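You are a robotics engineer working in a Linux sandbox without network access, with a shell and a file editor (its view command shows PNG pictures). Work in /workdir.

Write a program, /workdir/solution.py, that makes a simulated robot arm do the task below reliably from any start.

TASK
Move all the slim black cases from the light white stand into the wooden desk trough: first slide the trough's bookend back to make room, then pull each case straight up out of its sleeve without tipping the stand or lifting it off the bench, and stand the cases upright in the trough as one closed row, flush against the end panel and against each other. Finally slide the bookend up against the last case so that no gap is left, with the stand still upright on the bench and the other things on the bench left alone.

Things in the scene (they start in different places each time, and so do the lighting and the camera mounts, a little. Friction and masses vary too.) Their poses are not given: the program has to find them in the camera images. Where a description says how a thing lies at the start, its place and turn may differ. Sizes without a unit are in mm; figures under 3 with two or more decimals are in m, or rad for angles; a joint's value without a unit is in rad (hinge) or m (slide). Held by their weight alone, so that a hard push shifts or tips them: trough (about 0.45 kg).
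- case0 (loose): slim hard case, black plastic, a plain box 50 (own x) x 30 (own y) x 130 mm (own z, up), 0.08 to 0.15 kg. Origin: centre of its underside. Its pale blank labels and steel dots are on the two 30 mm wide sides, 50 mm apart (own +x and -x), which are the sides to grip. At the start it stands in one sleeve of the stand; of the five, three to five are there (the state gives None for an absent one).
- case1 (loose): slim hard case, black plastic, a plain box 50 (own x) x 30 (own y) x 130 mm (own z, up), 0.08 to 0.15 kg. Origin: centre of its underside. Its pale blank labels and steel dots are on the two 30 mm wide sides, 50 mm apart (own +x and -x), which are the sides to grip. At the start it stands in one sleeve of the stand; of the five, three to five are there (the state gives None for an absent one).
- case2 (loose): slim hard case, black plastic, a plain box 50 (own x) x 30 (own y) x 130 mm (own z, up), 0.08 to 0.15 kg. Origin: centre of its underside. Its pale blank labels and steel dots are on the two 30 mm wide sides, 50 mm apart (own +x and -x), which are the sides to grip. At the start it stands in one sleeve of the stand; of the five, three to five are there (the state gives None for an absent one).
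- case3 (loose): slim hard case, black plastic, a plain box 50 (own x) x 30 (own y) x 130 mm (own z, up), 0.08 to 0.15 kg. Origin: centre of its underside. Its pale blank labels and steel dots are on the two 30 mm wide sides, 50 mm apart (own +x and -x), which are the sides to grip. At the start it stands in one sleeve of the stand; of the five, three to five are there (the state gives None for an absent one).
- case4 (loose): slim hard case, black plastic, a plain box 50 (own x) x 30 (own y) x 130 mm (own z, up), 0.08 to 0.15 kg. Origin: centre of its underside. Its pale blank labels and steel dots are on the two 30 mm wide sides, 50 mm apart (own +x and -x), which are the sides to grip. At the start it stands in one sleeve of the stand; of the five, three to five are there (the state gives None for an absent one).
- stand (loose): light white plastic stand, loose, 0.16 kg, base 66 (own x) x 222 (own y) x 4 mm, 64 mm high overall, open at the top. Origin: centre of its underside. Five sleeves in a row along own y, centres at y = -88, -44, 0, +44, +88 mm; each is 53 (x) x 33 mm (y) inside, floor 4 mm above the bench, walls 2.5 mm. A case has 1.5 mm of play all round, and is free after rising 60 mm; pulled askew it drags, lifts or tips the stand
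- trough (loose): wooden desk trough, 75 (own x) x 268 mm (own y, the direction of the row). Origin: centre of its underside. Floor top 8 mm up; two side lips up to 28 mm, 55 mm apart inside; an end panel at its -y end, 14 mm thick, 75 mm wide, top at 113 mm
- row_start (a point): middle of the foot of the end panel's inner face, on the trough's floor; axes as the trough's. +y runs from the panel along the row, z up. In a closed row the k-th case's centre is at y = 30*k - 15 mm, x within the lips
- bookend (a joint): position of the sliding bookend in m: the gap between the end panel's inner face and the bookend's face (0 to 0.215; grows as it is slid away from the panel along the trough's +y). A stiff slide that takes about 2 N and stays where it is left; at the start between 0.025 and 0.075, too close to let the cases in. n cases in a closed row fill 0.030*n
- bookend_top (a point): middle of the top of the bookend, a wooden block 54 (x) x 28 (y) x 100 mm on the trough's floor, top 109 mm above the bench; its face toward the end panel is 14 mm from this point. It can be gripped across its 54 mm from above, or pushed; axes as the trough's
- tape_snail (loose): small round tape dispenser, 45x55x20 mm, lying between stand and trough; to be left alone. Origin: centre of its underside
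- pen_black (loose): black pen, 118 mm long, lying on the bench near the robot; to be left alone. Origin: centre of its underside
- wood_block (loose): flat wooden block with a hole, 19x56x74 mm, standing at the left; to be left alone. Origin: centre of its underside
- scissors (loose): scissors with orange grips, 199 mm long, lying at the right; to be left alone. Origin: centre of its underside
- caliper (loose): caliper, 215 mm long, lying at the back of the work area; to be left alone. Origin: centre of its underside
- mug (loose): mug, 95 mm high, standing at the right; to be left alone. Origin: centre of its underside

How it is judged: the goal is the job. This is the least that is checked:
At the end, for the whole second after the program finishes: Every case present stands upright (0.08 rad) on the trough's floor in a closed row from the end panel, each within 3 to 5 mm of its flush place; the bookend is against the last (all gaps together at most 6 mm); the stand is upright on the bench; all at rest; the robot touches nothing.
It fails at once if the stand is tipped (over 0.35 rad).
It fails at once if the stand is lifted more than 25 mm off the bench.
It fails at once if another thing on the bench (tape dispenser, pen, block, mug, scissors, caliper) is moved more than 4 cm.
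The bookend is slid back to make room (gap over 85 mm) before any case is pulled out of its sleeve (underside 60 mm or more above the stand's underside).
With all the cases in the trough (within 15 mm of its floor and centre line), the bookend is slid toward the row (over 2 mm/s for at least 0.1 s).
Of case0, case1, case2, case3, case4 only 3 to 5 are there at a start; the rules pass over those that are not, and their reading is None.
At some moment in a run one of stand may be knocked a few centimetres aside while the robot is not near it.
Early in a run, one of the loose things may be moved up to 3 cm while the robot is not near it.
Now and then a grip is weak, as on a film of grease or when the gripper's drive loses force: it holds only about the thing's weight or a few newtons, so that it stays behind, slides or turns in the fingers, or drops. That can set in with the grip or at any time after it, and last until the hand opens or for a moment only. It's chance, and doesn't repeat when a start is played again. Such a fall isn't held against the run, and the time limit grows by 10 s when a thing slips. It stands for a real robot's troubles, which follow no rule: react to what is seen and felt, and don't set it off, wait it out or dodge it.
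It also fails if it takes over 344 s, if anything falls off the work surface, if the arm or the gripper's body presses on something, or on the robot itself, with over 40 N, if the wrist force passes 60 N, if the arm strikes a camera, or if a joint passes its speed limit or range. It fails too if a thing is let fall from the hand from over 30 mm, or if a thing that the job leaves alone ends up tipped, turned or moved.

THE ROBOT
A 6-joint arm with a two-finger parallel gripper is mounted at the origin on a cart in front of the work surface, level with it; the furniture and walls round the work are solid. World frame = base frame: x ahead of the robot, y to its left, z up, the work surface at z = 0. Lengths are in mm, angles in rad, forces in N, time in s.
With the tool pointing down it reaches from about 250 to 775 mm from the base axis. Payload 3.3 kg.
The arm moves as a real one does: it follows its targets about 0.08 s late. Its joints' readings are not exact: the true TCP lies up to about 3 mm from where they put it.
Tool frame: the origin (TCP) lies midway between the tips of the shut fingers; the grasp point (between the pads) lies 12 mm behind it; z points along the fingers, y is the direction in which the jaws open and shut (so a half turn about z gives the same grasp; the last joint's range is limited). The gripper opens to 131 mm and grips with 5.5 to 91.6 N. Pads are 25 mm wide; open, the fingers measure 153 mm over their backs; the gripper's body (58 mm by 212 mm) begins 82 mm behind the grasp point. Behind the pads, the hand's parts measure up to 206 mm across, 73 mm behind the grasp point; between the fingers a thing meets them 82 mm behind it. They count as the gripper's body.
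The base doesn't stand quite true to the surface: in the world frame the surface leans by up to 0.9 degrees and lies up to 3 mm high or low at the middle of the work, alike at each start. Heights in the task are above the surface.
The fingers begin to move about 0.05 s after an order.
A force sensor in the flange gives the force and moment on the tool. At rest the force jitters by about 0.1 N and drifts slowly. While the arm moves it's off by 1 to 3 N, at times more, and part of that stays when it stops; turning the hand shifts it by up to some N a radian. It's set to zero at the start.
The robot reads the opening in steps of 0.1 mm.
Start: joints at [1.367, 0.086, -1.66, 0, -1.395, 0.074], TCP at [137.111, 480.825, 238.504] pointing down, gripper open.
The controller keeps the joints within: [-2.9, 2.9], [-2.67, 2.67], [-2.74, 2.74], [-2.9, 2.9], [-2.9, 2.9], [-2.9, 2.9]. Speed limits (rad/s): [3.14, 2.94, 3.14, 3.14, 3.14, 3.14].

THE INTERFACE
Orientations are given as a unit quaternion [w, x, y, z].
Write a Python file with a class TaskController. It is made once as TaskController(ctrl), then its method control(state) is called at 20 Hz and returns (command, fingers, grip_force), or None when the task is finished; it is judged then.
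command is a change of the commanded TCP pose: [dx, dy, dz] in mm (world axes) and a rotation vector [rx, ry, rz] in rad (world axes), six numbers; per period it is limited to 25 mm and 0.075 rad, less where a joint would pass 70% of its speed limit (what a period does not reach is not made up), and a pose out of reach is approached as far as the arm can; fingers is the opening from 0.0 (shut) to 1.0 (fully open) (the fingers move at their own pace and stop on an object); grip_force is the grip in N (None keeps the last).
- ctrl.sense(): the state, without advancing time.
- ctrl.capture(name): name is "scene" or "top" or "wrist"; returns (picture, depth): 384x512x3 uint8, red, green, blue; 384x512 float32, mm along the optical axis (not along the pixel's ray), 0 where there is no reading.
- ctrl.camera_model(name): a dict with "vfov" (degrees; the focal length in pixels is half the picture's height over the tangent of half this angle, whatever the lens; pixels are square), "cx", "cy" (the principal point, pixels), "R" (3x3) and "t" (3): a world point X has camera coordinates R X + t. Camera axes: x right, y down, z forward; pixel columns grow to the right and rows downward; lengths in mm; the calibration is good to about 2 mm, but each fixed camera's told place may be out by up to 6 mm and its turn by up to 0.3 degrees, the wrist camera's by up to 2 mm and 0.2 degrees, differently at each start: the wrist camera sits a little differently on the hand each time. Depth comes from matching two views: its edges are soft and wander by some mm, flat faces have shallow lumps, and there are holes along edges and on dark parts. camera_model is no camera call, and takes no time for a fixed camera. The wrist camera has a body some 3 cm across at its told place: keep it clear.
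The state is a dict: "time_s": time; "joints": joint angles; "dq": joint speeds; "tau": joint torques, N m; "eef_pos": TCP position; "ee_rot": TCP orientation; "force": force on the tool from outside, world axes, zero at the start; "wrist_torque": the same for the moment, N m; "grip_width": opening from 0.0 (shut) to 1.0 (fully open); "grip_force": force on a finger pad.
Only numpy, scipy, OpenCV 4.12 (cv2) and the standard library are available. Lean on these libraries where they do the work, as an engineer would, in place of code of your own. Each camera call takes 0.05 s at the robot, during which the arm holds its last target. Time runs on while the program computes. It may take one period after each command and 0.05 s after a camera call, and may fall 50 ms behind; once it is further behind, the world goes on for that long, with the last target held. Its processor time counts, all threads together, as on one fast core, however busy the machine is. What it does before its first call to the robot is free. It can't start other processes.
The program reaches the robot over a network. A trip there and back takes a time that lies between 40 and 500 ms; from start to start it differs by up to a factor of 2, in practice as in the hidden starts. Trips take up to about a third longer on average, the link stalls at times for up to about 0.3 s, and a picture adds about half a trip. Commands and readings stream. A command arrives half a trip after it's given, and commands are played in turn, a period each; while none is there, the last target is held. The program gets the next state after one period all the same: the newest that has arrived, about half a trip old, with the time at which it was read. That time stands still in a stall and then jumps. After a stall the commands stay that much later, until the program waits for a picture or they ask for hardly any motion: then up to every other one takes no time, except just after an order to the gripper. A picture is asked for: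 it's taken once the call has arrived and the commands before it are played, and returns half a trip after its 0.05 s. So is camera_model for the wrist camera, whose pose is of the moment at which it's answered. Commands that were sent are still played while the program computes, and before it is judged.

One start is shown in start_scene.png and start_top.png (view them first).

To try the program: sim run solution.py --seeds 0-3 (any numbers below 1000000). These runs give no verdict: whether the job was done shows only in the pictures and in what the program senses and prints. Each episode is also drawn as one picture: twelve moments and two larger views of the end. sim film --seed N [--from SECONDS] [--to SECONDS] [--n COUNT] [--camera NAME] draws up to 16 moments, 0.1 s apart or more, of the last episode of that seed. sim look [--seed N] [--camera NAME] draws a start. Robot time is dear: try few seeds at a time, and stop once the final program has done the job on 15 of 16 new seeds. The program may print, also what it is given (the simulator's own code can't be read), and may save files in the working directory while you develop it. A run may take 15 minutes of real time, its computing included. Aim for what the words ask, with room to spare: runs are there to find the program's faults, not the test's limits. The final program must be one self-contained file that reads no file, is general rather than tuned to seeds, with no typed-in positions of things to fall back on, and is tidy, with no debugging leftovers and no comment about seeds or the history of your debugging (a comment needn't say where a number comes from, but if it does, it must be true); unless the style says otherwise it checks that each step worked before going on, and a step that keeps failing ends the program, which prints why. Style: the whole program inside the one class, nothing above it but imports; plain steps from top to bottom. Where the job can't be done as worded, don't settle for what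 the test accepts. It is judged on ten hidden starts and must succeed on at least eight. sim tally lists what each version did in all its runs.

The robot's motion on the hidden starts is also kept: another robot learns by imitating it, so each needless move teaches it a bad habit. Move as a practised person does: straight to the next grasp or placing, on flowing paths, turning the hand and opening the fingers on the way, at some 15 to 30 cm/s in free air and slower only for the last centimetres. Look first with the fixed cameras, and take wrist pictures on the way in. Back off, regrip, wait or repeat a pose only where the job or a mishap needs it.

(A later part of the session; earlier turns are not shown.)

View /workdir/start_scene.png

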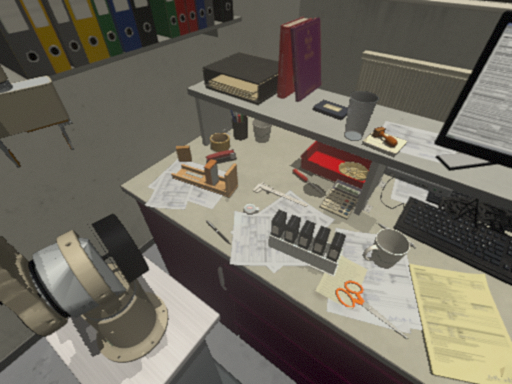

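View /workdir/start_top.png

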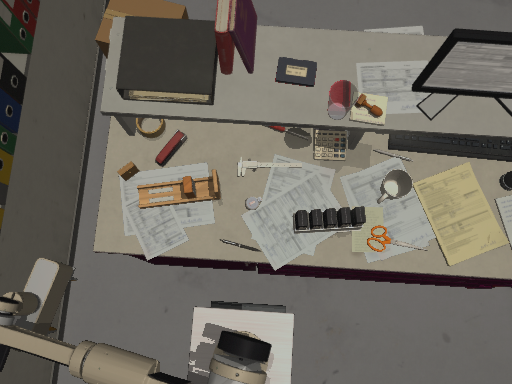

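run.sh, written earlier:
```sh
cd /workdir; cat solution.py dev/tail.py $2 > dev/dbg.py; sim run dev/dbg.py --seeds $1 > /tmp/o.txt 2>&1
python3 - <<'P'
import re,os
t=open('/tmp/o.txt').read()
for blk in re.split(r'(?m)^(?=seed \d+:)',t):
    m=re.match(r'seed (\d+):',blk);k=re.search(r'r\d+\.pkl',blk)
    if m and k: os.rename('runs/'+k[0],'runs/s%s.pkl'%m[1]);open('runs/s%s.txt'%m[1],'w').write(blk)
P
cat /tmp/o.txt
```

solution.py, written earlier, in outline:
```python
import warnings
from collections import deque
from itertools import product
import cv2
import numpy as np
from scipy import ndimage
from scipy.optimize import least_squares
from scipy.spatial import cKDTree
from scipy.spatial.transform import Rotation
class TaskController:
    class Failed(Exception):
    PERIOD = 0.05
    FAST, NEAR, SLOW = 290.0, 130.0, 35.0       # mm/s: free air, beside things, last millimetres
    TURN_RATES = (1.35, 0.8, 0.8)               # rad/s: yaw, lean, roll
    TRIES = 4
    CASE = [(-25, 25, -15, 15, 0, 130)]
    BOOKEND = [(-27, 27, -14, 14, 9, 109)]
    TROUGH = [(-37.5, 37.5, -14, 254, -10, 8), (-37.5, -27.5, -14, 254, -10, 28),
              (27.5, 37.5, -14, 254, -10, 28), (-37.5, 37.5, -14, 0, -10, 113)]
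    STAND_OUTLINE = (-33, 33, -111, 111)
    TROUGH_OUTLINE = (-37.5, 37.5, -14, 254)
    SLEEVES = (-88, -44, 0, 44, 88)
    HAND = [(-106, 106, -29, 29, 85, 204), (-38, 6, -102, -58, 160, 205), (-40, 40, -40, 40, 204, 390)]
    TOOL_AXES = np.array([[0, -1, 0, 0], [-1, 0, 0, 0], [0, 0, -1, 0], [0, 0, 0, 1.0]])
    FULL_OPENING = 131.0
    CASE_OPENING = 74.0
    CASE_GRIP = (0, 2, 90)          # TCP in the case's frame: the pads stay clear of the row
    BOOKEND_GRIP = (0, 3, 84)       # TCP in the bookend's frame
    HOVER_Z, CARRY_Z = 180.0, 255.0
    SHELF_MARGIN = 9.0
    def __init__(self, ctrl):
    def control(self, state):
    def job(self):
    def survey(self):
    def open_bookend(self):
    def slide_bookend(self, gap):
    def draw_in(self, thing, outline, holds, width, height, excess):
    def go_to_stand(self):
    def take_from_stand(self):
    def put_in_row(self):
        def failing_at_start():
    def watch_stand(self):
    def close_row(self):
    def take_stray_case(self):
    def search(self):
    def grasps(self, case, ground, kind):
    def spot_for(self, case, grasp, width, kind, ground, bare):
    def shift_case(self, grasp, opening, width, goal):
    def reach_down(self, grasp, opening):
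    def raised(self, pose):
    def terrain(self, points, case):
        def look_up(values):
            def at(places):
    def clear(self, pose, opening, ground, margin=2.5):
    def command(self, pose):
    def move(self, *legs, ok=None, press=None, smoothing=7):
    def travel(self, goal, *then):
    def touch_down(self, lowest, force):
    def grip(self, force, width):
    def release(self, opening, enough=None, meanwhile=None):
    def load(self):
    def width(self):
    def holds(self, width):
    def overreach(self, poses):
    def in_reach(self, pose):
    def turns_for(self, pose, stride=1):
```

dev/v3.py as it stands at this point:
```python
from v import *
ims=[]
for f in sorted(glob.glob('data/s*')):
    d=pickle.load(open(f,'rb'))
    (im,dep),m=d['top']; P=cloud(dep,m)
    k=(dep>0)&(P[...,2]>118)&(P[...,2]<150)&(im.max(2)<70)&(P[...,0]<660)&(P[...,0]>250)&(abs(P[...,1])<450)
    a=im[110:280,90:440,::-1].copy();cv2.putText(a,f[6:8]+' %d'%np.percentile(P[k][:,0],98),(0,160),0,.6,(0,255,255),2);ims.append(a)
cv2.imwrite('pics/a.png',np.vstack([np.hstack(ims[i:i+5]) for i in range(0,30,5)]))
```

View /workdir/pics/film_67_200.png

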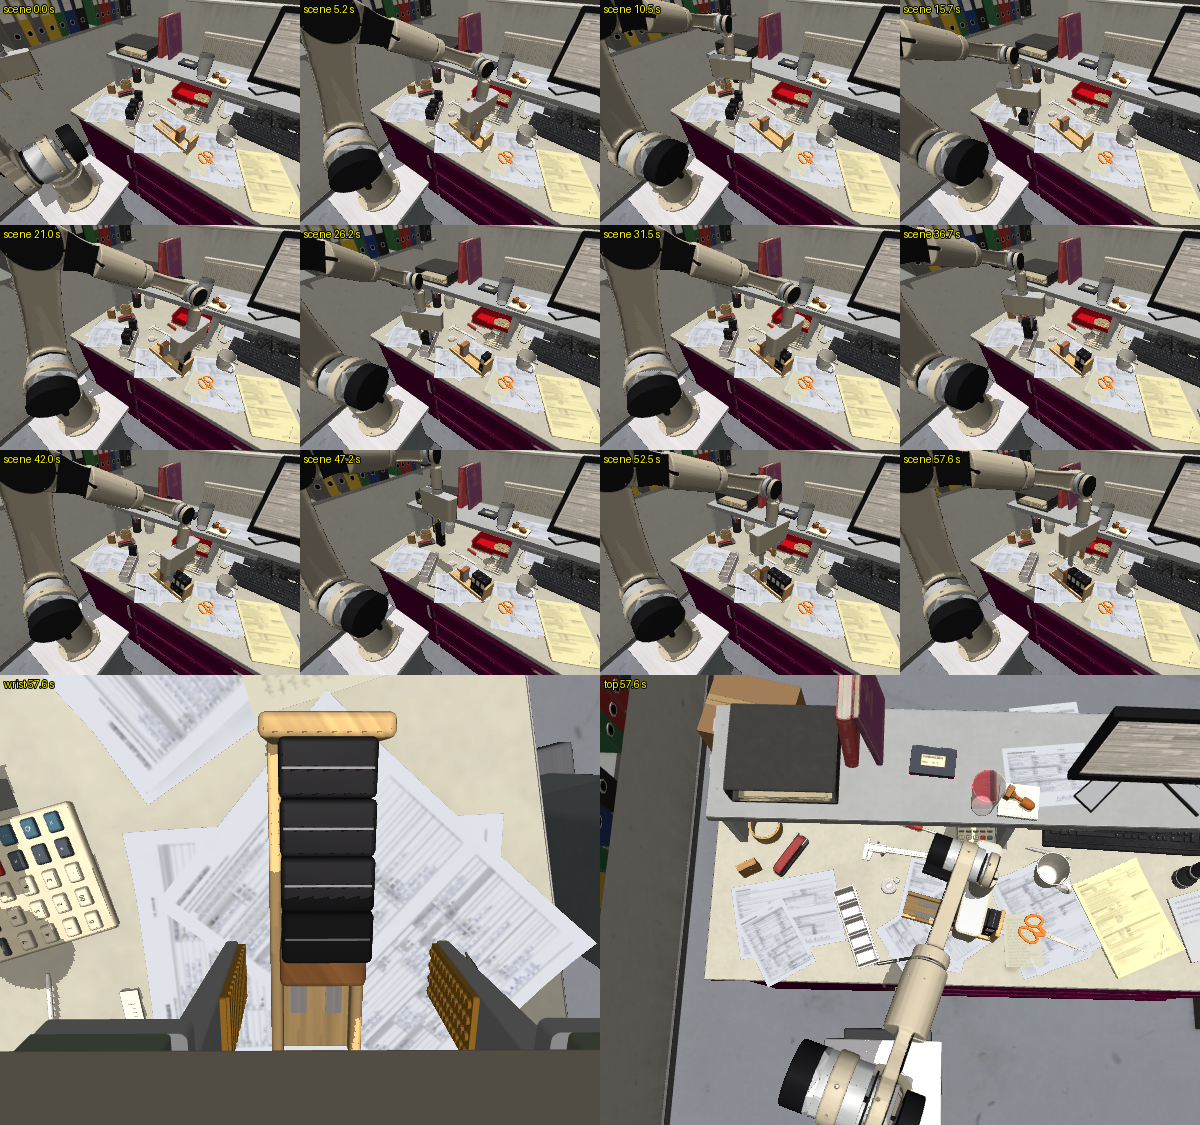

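```bash
cd /workdir; sim tally | tail -2; cat > dev/ends.py <<'P'
import cv2,sys,glob,numpy as np
rows=[]
for s in sys.argv[1:]:
    f=sorted(glob.glob('pics/film_*_%s.png'%s),key=lambda f:int(f.split('_')[1]))[-1]
    im=cv2.imread(f); a=cv2.resize(im[:225,:300],(480,360)); b=cv2.resize(im[675:],(960,360))
    r=np.hstack([a,b]); cv2.putText(r,s,(10,350),0,1,(0,0,255),2); rows.append(r)
cv2.imwrite('pics/a.png',np.vstack(rows))
P
python3 dev/ends.py 201 202 203
```

View /workdir/pics/a.png

```text
version 13, dev/dbg.py: 1 runs, on seeds 17; peak wrist force 25 N, highest fall 776 mm, largest shift of a thing to be left alone 944 mm
version 14, solution.py as it stands: 4 runs, on seeds 200-203; peak wrist force 19 N, highest fall 0 mm, largest shift of a thing to be left alone 24 mm
```

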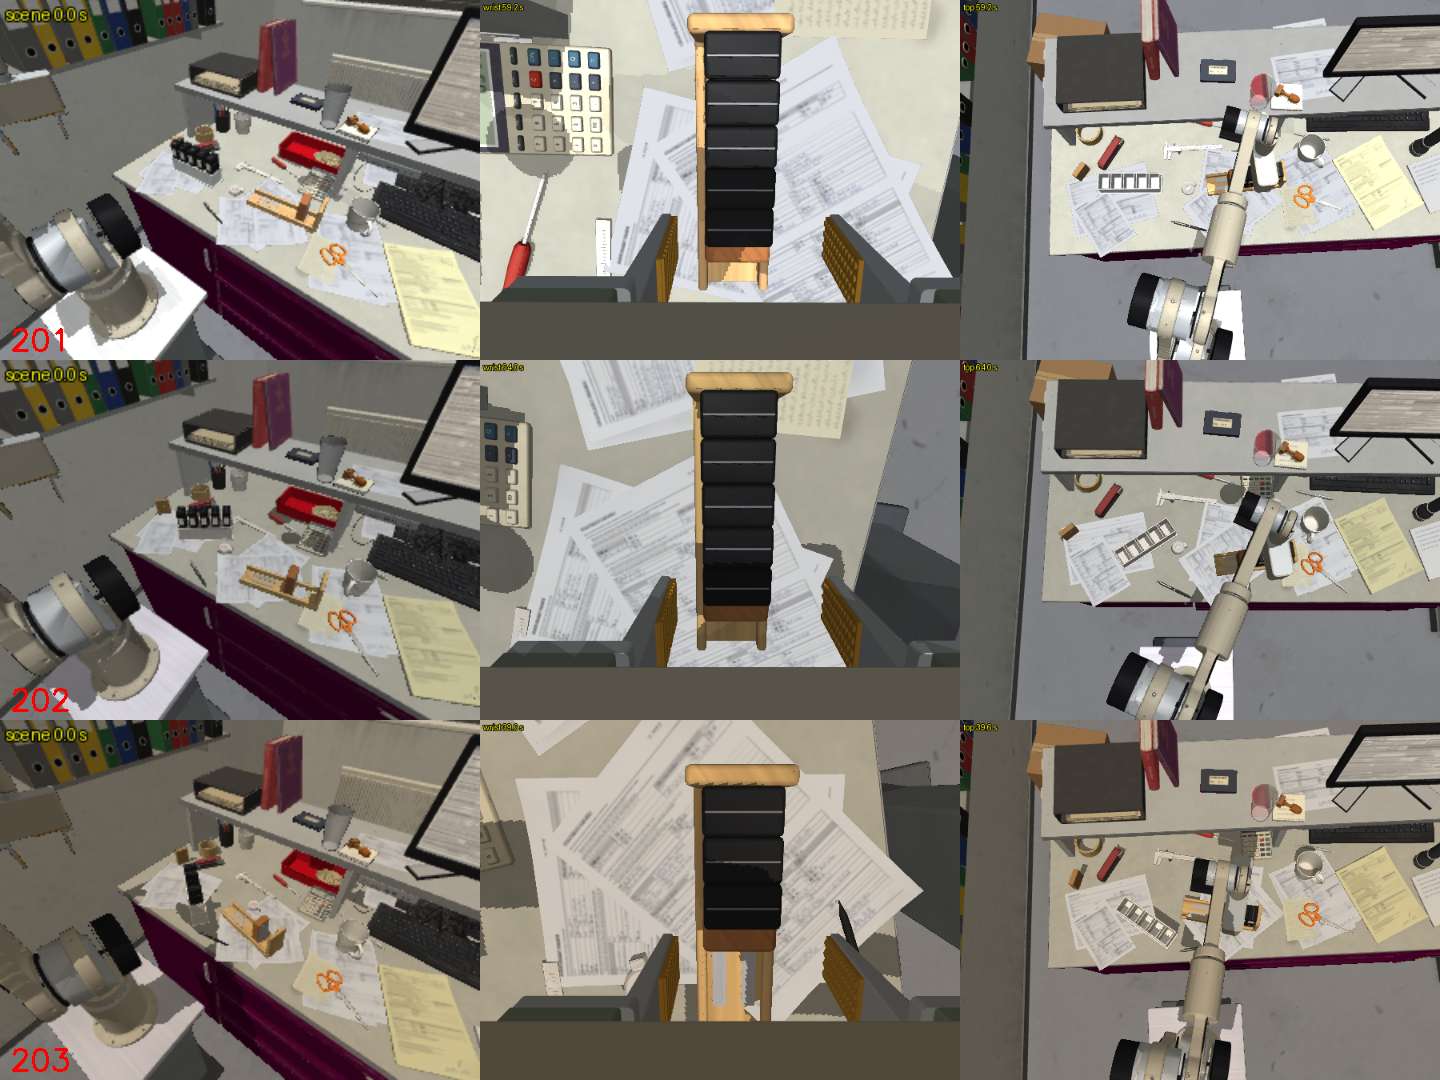

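```bash
cd /workdir; sim film --seed 200 --from 9 --to 20 --n 12 --camera top
```

```text
picture: /workdir/pics/part_1_200.png
```

View /workdir/pics/part_1_200.png

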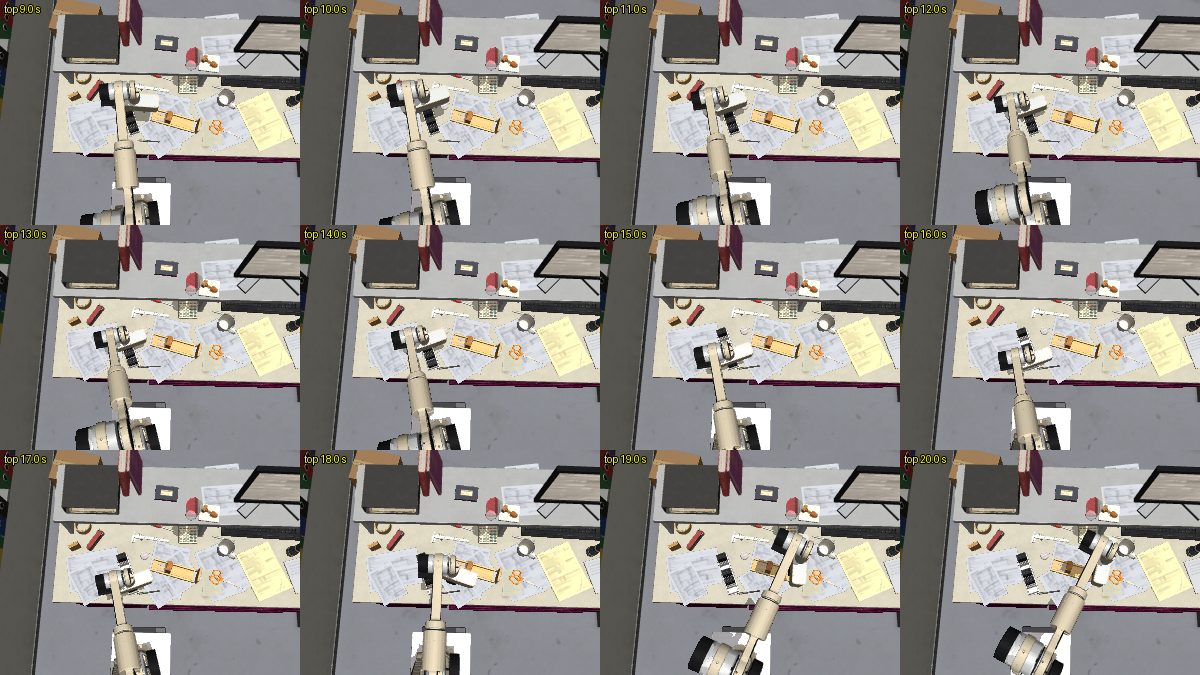

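```bash
cd /workdir; cat > /tmp/stop.py <<'P'

_c9=TaskController.control
def control9(s,st):
    if st['time_s']>TSTOP: return None
    return _c9(s,st)
TaskController.control=control9
P
(cat /tmp/stop.py; echo TSTOP=16) > /tmp/y.py; bash dev/run.sh 200 /tmp/y.py | cut -c1-200; cat dev/L.py; python3 dev/L.py 200 all 0 16
```

View /workdir/pics/a.png

```text
seed 200: ran (17.47 s, 0.15 s of it while the program computed)
  peaks (forces smoothed over 0.04 s; joint_speed as a share of its limit): {'wrist_N': 16.99, 'joint_speed': 0.34}
  printed:
    LOG r25192345666.pkl
    0.00   find_stand [506.9   76.14   0.   110.21   0.     0.  ] [1 0 1 1 1] [60ms]
    0.00 > look_at_trough
    3.84   find_bookend 58.23 [0ms]
    3.84 < look_at_trough [ 456.77 -293.54   -0.    -15.43    0.     -0.  ] gap 58.23 shelf 666 shift [0. 0.] lean [-0.31 -0.22]
    3.84 > slide_bookend
    9.80   find_stand [510.46  83.84   0.   110.21   0.     0.  ] [1 0 1 1 1] [60ms]
    9.80 > draw_in
    13.32 < draw_in [457.33  83.84   0.   110.21   0.     0.  ]
    14.88   find_standing_case [373.35  55.02  -0.28 109.94   0.     0.  ] [16ms]
seed 200 drawn, picture: /workdir/pics/film_68_200.png
1 run
import sys;sys.path.insert(0,'/workdir');sys.path.insert(0,'/workdir/dev')
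from v import *
np.set_printoptions(suppress=True,precision=1,linewidth=200,floatmode='fixed')
def load(s):
    f=open('/workdir/runs/s%s.pkl'%s,'rb');R=[]
    while 1:
        try:R.append(pickle.load(f))
        except Exception:return R
if __name__=='__main__':
    R=load(sys.argv[1]);a,b=float(sys.argv[3]),float(sys.argv[4])
    if sys.argv[2]=='log':
        k=int(sys.argv[5]) if len(sys.argv)>5 else 1
        for r in [r for r in R if r[0]=='st'][::k]:
            st=r[1]
            if a<=st['time_s']<=b:print('%.2f'%st['time_s'],np.r_[r[2][:3],np.degrees(r[2][3:5])],'err',st['eef_pos']-r[5],'F',st['force'],'w %.0f %.1f %.1f'%(r[3],st['grip_width']*131,st['grip_force']))
    else:
        I=[]
        for r in R:
            if r[0]=='pic' and a<=r[3]['time_s']<=b and (sys.argv[2]=='all' or r[1]==sys.argv[2]):
                im=r[2][0][...,::-1].copy()
                if r[1]=='top':im=cv2.resize(im[80:330,90:423],(512,384))
                im=(255*(im/255.)**.7).astype(np.uint8)
                cv2.putText(im,'%.1f dq %.3f'%(r[3]['time_s'],abs(r[3]['dq']).max()),(5,375),0,.7,(0,255,255),2);I.append(im)
        while len(I)%4:I.append(I[0]*0)
        cv2.imwrite('/workdir/pics/a.png',np.vstack([np.hstack(I[i:i+4]) for i in range(0,len(I),4)]))
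```

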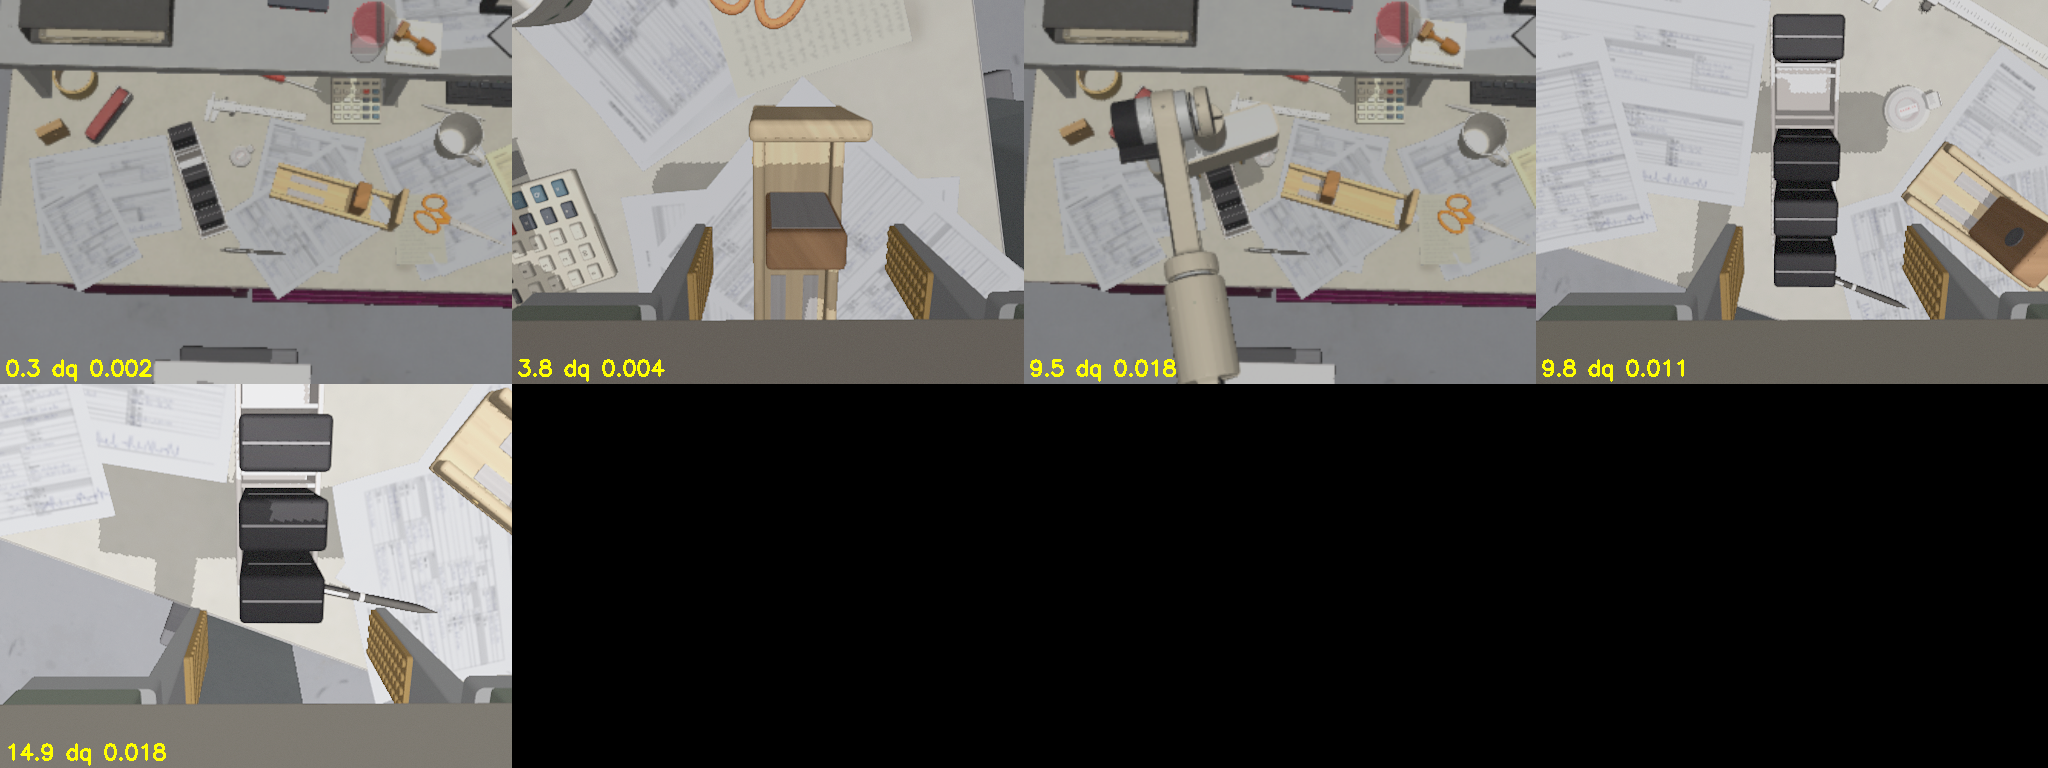

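```bash
cd /workdir; cat dev/t1.py | head -40; cat dev/v.py; ls data | head -50; ls runs/*.pkl
```

```text
import sys,time;sys.path.insert(0,'/workdir')
from v import *
from solution import TaskController as T
np.set_printoptions(suppress=True,precision=2,linewidth=200)
W=pickle.load(open('data/s00.pkl','rb'))['wrist'][1]
class C:
    def __init__(s,d):s.d=d
    def capture(s,n):return s.d[n][0]
    def camera_model(s,n):return W if n=='wrist' else s.d[n][1]
ims=[]
for f in sorted(glob.glob('data/s*')):
    d=pickle.load(open(f,'rb'));t=T(C(d));t.state=d['st'];t0=time.process_time();t.survey();dt=time.process_time()-t0
    print(f,'%.2f'%dt,'shelf %.0f'%t.shelf,t.trough[:4],round(t.gap),t.stand[:4],np.array(t.full)*1)
    (im,dep),m=d['top'];im=cv2.resize(im[...,::-1],None,fx=2,fy=2);fo=192/np.tan(np.radians(m['vfov'])/2)
    def rect(p,o,z,c):
        X=np.array([t.at(p,x,y,z)[:3] for x,y in((o[0],o[2]),(o[1],o[2]),(o[1],o[3]),(o[0],o[3]))]);X=X@m['R'].T+m['t']
        cv2.polylines(im,[((X[:,:2]/X[:,2:]*fo+[m['cx'],m['cy']])*2+.5).round().astype(np.int32)],True,c)
    rect(t.trough,t.TROUGH_OUTLINE,28,(255,0,0));rect(t.trough,(-27,27,t.gap,t.gap+28),109,(0,255,0));rect(t.stand,(-29,29,-107,107),64,(0,0,255))
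    for y,u in zip(t.SLEEVES,t.full):
        if u:rect(t.stand,(-25,25,y-15,y+15),134,(0,255,255))
    ims.append(im[270:540,240:790])
cv2.imwrite('pics/a.png',np.vstack([np.hstack(ims[i:i+4]) for i in range(0,28,4)]))
import pickle,glob,numpy as np,cv2
from scipy.spatial.transform import Rotation as Ro
def cloud(dep,m):
    f=192/np.tan(np.radians(m['vfov'])/2)
    v,u=np.mgrid[:384,:512]
    P=np.stack([(u-m['cx'])/f*dep,(v-m['cy'])/f*dep,dep],-1)
    return (P-m['t'])@m['R']
def hcol(P,dep,lo=-10,hi=150):
    h=cv2.applyColorMap((np.clip((P[...,2]-lo)/(hi-lo),0,1)*255).astype(np.uint8),cv2.COLORMAP_TURBO); h[dep==0]=0
    return h
if __name__=='__main__':
  rows=[]
  for f in sorted(glob.glob('data/g*')):
    d=pickle.load(open(f,'rb'))
    (im,dep),m=d['top']; P=cloud(dep,m)
    a=np.hstack([im[120:290,90:440,::-1],hcol(P,dep)[120:290,90:440]])
    rows.append(cv2.resize(a,None,fx=2.5,fy=2.5,interpolation=cv2.INTER_NEAREST))
  cv2.imwrite('pics/a.png',np.vstack(rows[:3]));cv2.imwrite('pics/b.png',np.vstack(rows[3:]))
  rows=[]
  for n in ('scene','wrist'):
    (im,dep),m=d[n]; P=cloud(dep,m); print(n,-m['R'].T@m['t'])
    rows.append(np.hstack([im[...,::-1],hcol(P,dep)]))
  cv2.imwrite('pics/c.png',cv2.resize(np.vstack(rows),None,fx=1.5,fy=1.5))
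  st=d['st'];R=Ro.from_quat(st['ee_rot'],scalar_first=True).as_matrix()
  print(R, R.T@(-m['R'].T@m['t']-st['eef_pos']), R.T@m['R'].T)
p23245.pkl
rec10.pkl
rec14.pkl
rec15.pkl
rec16.pkl
s00.pkl
s01.pkl
s02.pkl
s03.pkl
s04.pkl
s05.pkl
s06.pkl
s07.pkl
s08.pkl
s09.pkl
s10.pkl
s11.pkl
s12.pkl
s13.pkl
s14.pkl
s15.pkl
s16.pkl
s17.pkl
s18.pkl
s19.pkl
s20.pkl
s21.pkl
s22.pkl
s23.pkl
s24.pkl
s25.pkl
s26.pkl
s27.pkl
s28.pkl
s29.pkl
runs/s1.pkl
runs/s10.pkl
runs/s100.pkl
runs/s101.pkl
runs/s102.pkl
runs/s103.pkl
runs/s104.pkl
runs/s105.pkl
runs/s106.pkl
runs/s107.pkl
runs/s11.pkl
runs/s13.pkl
runs/s14.pkl
runs/s15.pkl
runs/s16.pkl
runs/s17.pkl
runs/s18.pkl
runs/s19.pkl
runs/s2.pkl
runs/s200.pkl
runs/s26.pkl
runs/s3.pkl
runs/s4.pkl
runs/s5.pkl
runs/s6.pkl
runs/s7.pkl
runs/s9.pkl
```

```bash
cd /workdir; cat > dev/t6.py <<'P'
import sys,time;sys.path.insert(0,'/workdir')
from v import *
from L import load
from solution import TaskController as T
W=pickle.load(open('data/s00.pkl','rb'))['wrist'][1]
class C:
    def __init__(s,d):s.d=d
    def capture(s,n):return s.d[n][0]
    def camera_model(s,n):return W if n=='wrist' else s.d[n][1]
def starts():
    for f in sorted(glob.glob('data/s*')): 
        d=pickle.load(open(f,'rb')); yield f[6:8],d
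    for s in [100,101,102,103,104,105,106,107,200]+[int(x) for x in sys.argv[1:]]:
        R=load(s); p=next(r for r in R if r[0]=='pic' and r[1]=='top'); m=next(r for r in R if r[0]=='model' and r[1]=='top')
        yield str(s),dict(top=(p[2],m[2]),st=d['st'])
if __name__=='__main__':
  ims=[]
  for n,d in starts():
    t=T(C(d));t.state=d['st'];t.survey();P,c=t.look_from_top()
    v=c[...,2]; around=cv2.morphologyEx(v,cv2.MORPH_CLOSE,np.ones((7,7)))
    dark=(v<0.62*around)
    im=d['top'][0][0][...,::-1].copy()
    o=im.copy(); o[dark]=(0,0,255); o[dark&np.isnan(P[...,2])]=(255,0,0); o[dark&(P[...,2]>20)]=(0,255,0)
    o=cv2.resize(o[140:290,120:400],None,fx=1.4,fy=1.4,interpolation=0);cv2.putText(o,n,(3,14),0,.5,(0,255,255),2);ims.append(o)
  ims.append(ims[0]*0)
  cv2.imwrite('pics/a.png',np.vstack([np.hstack(ims[i:i+5]) for i in range(0,40,5)]))
P
python3 dev/t6.py
```

View /workdir/pics/a.png

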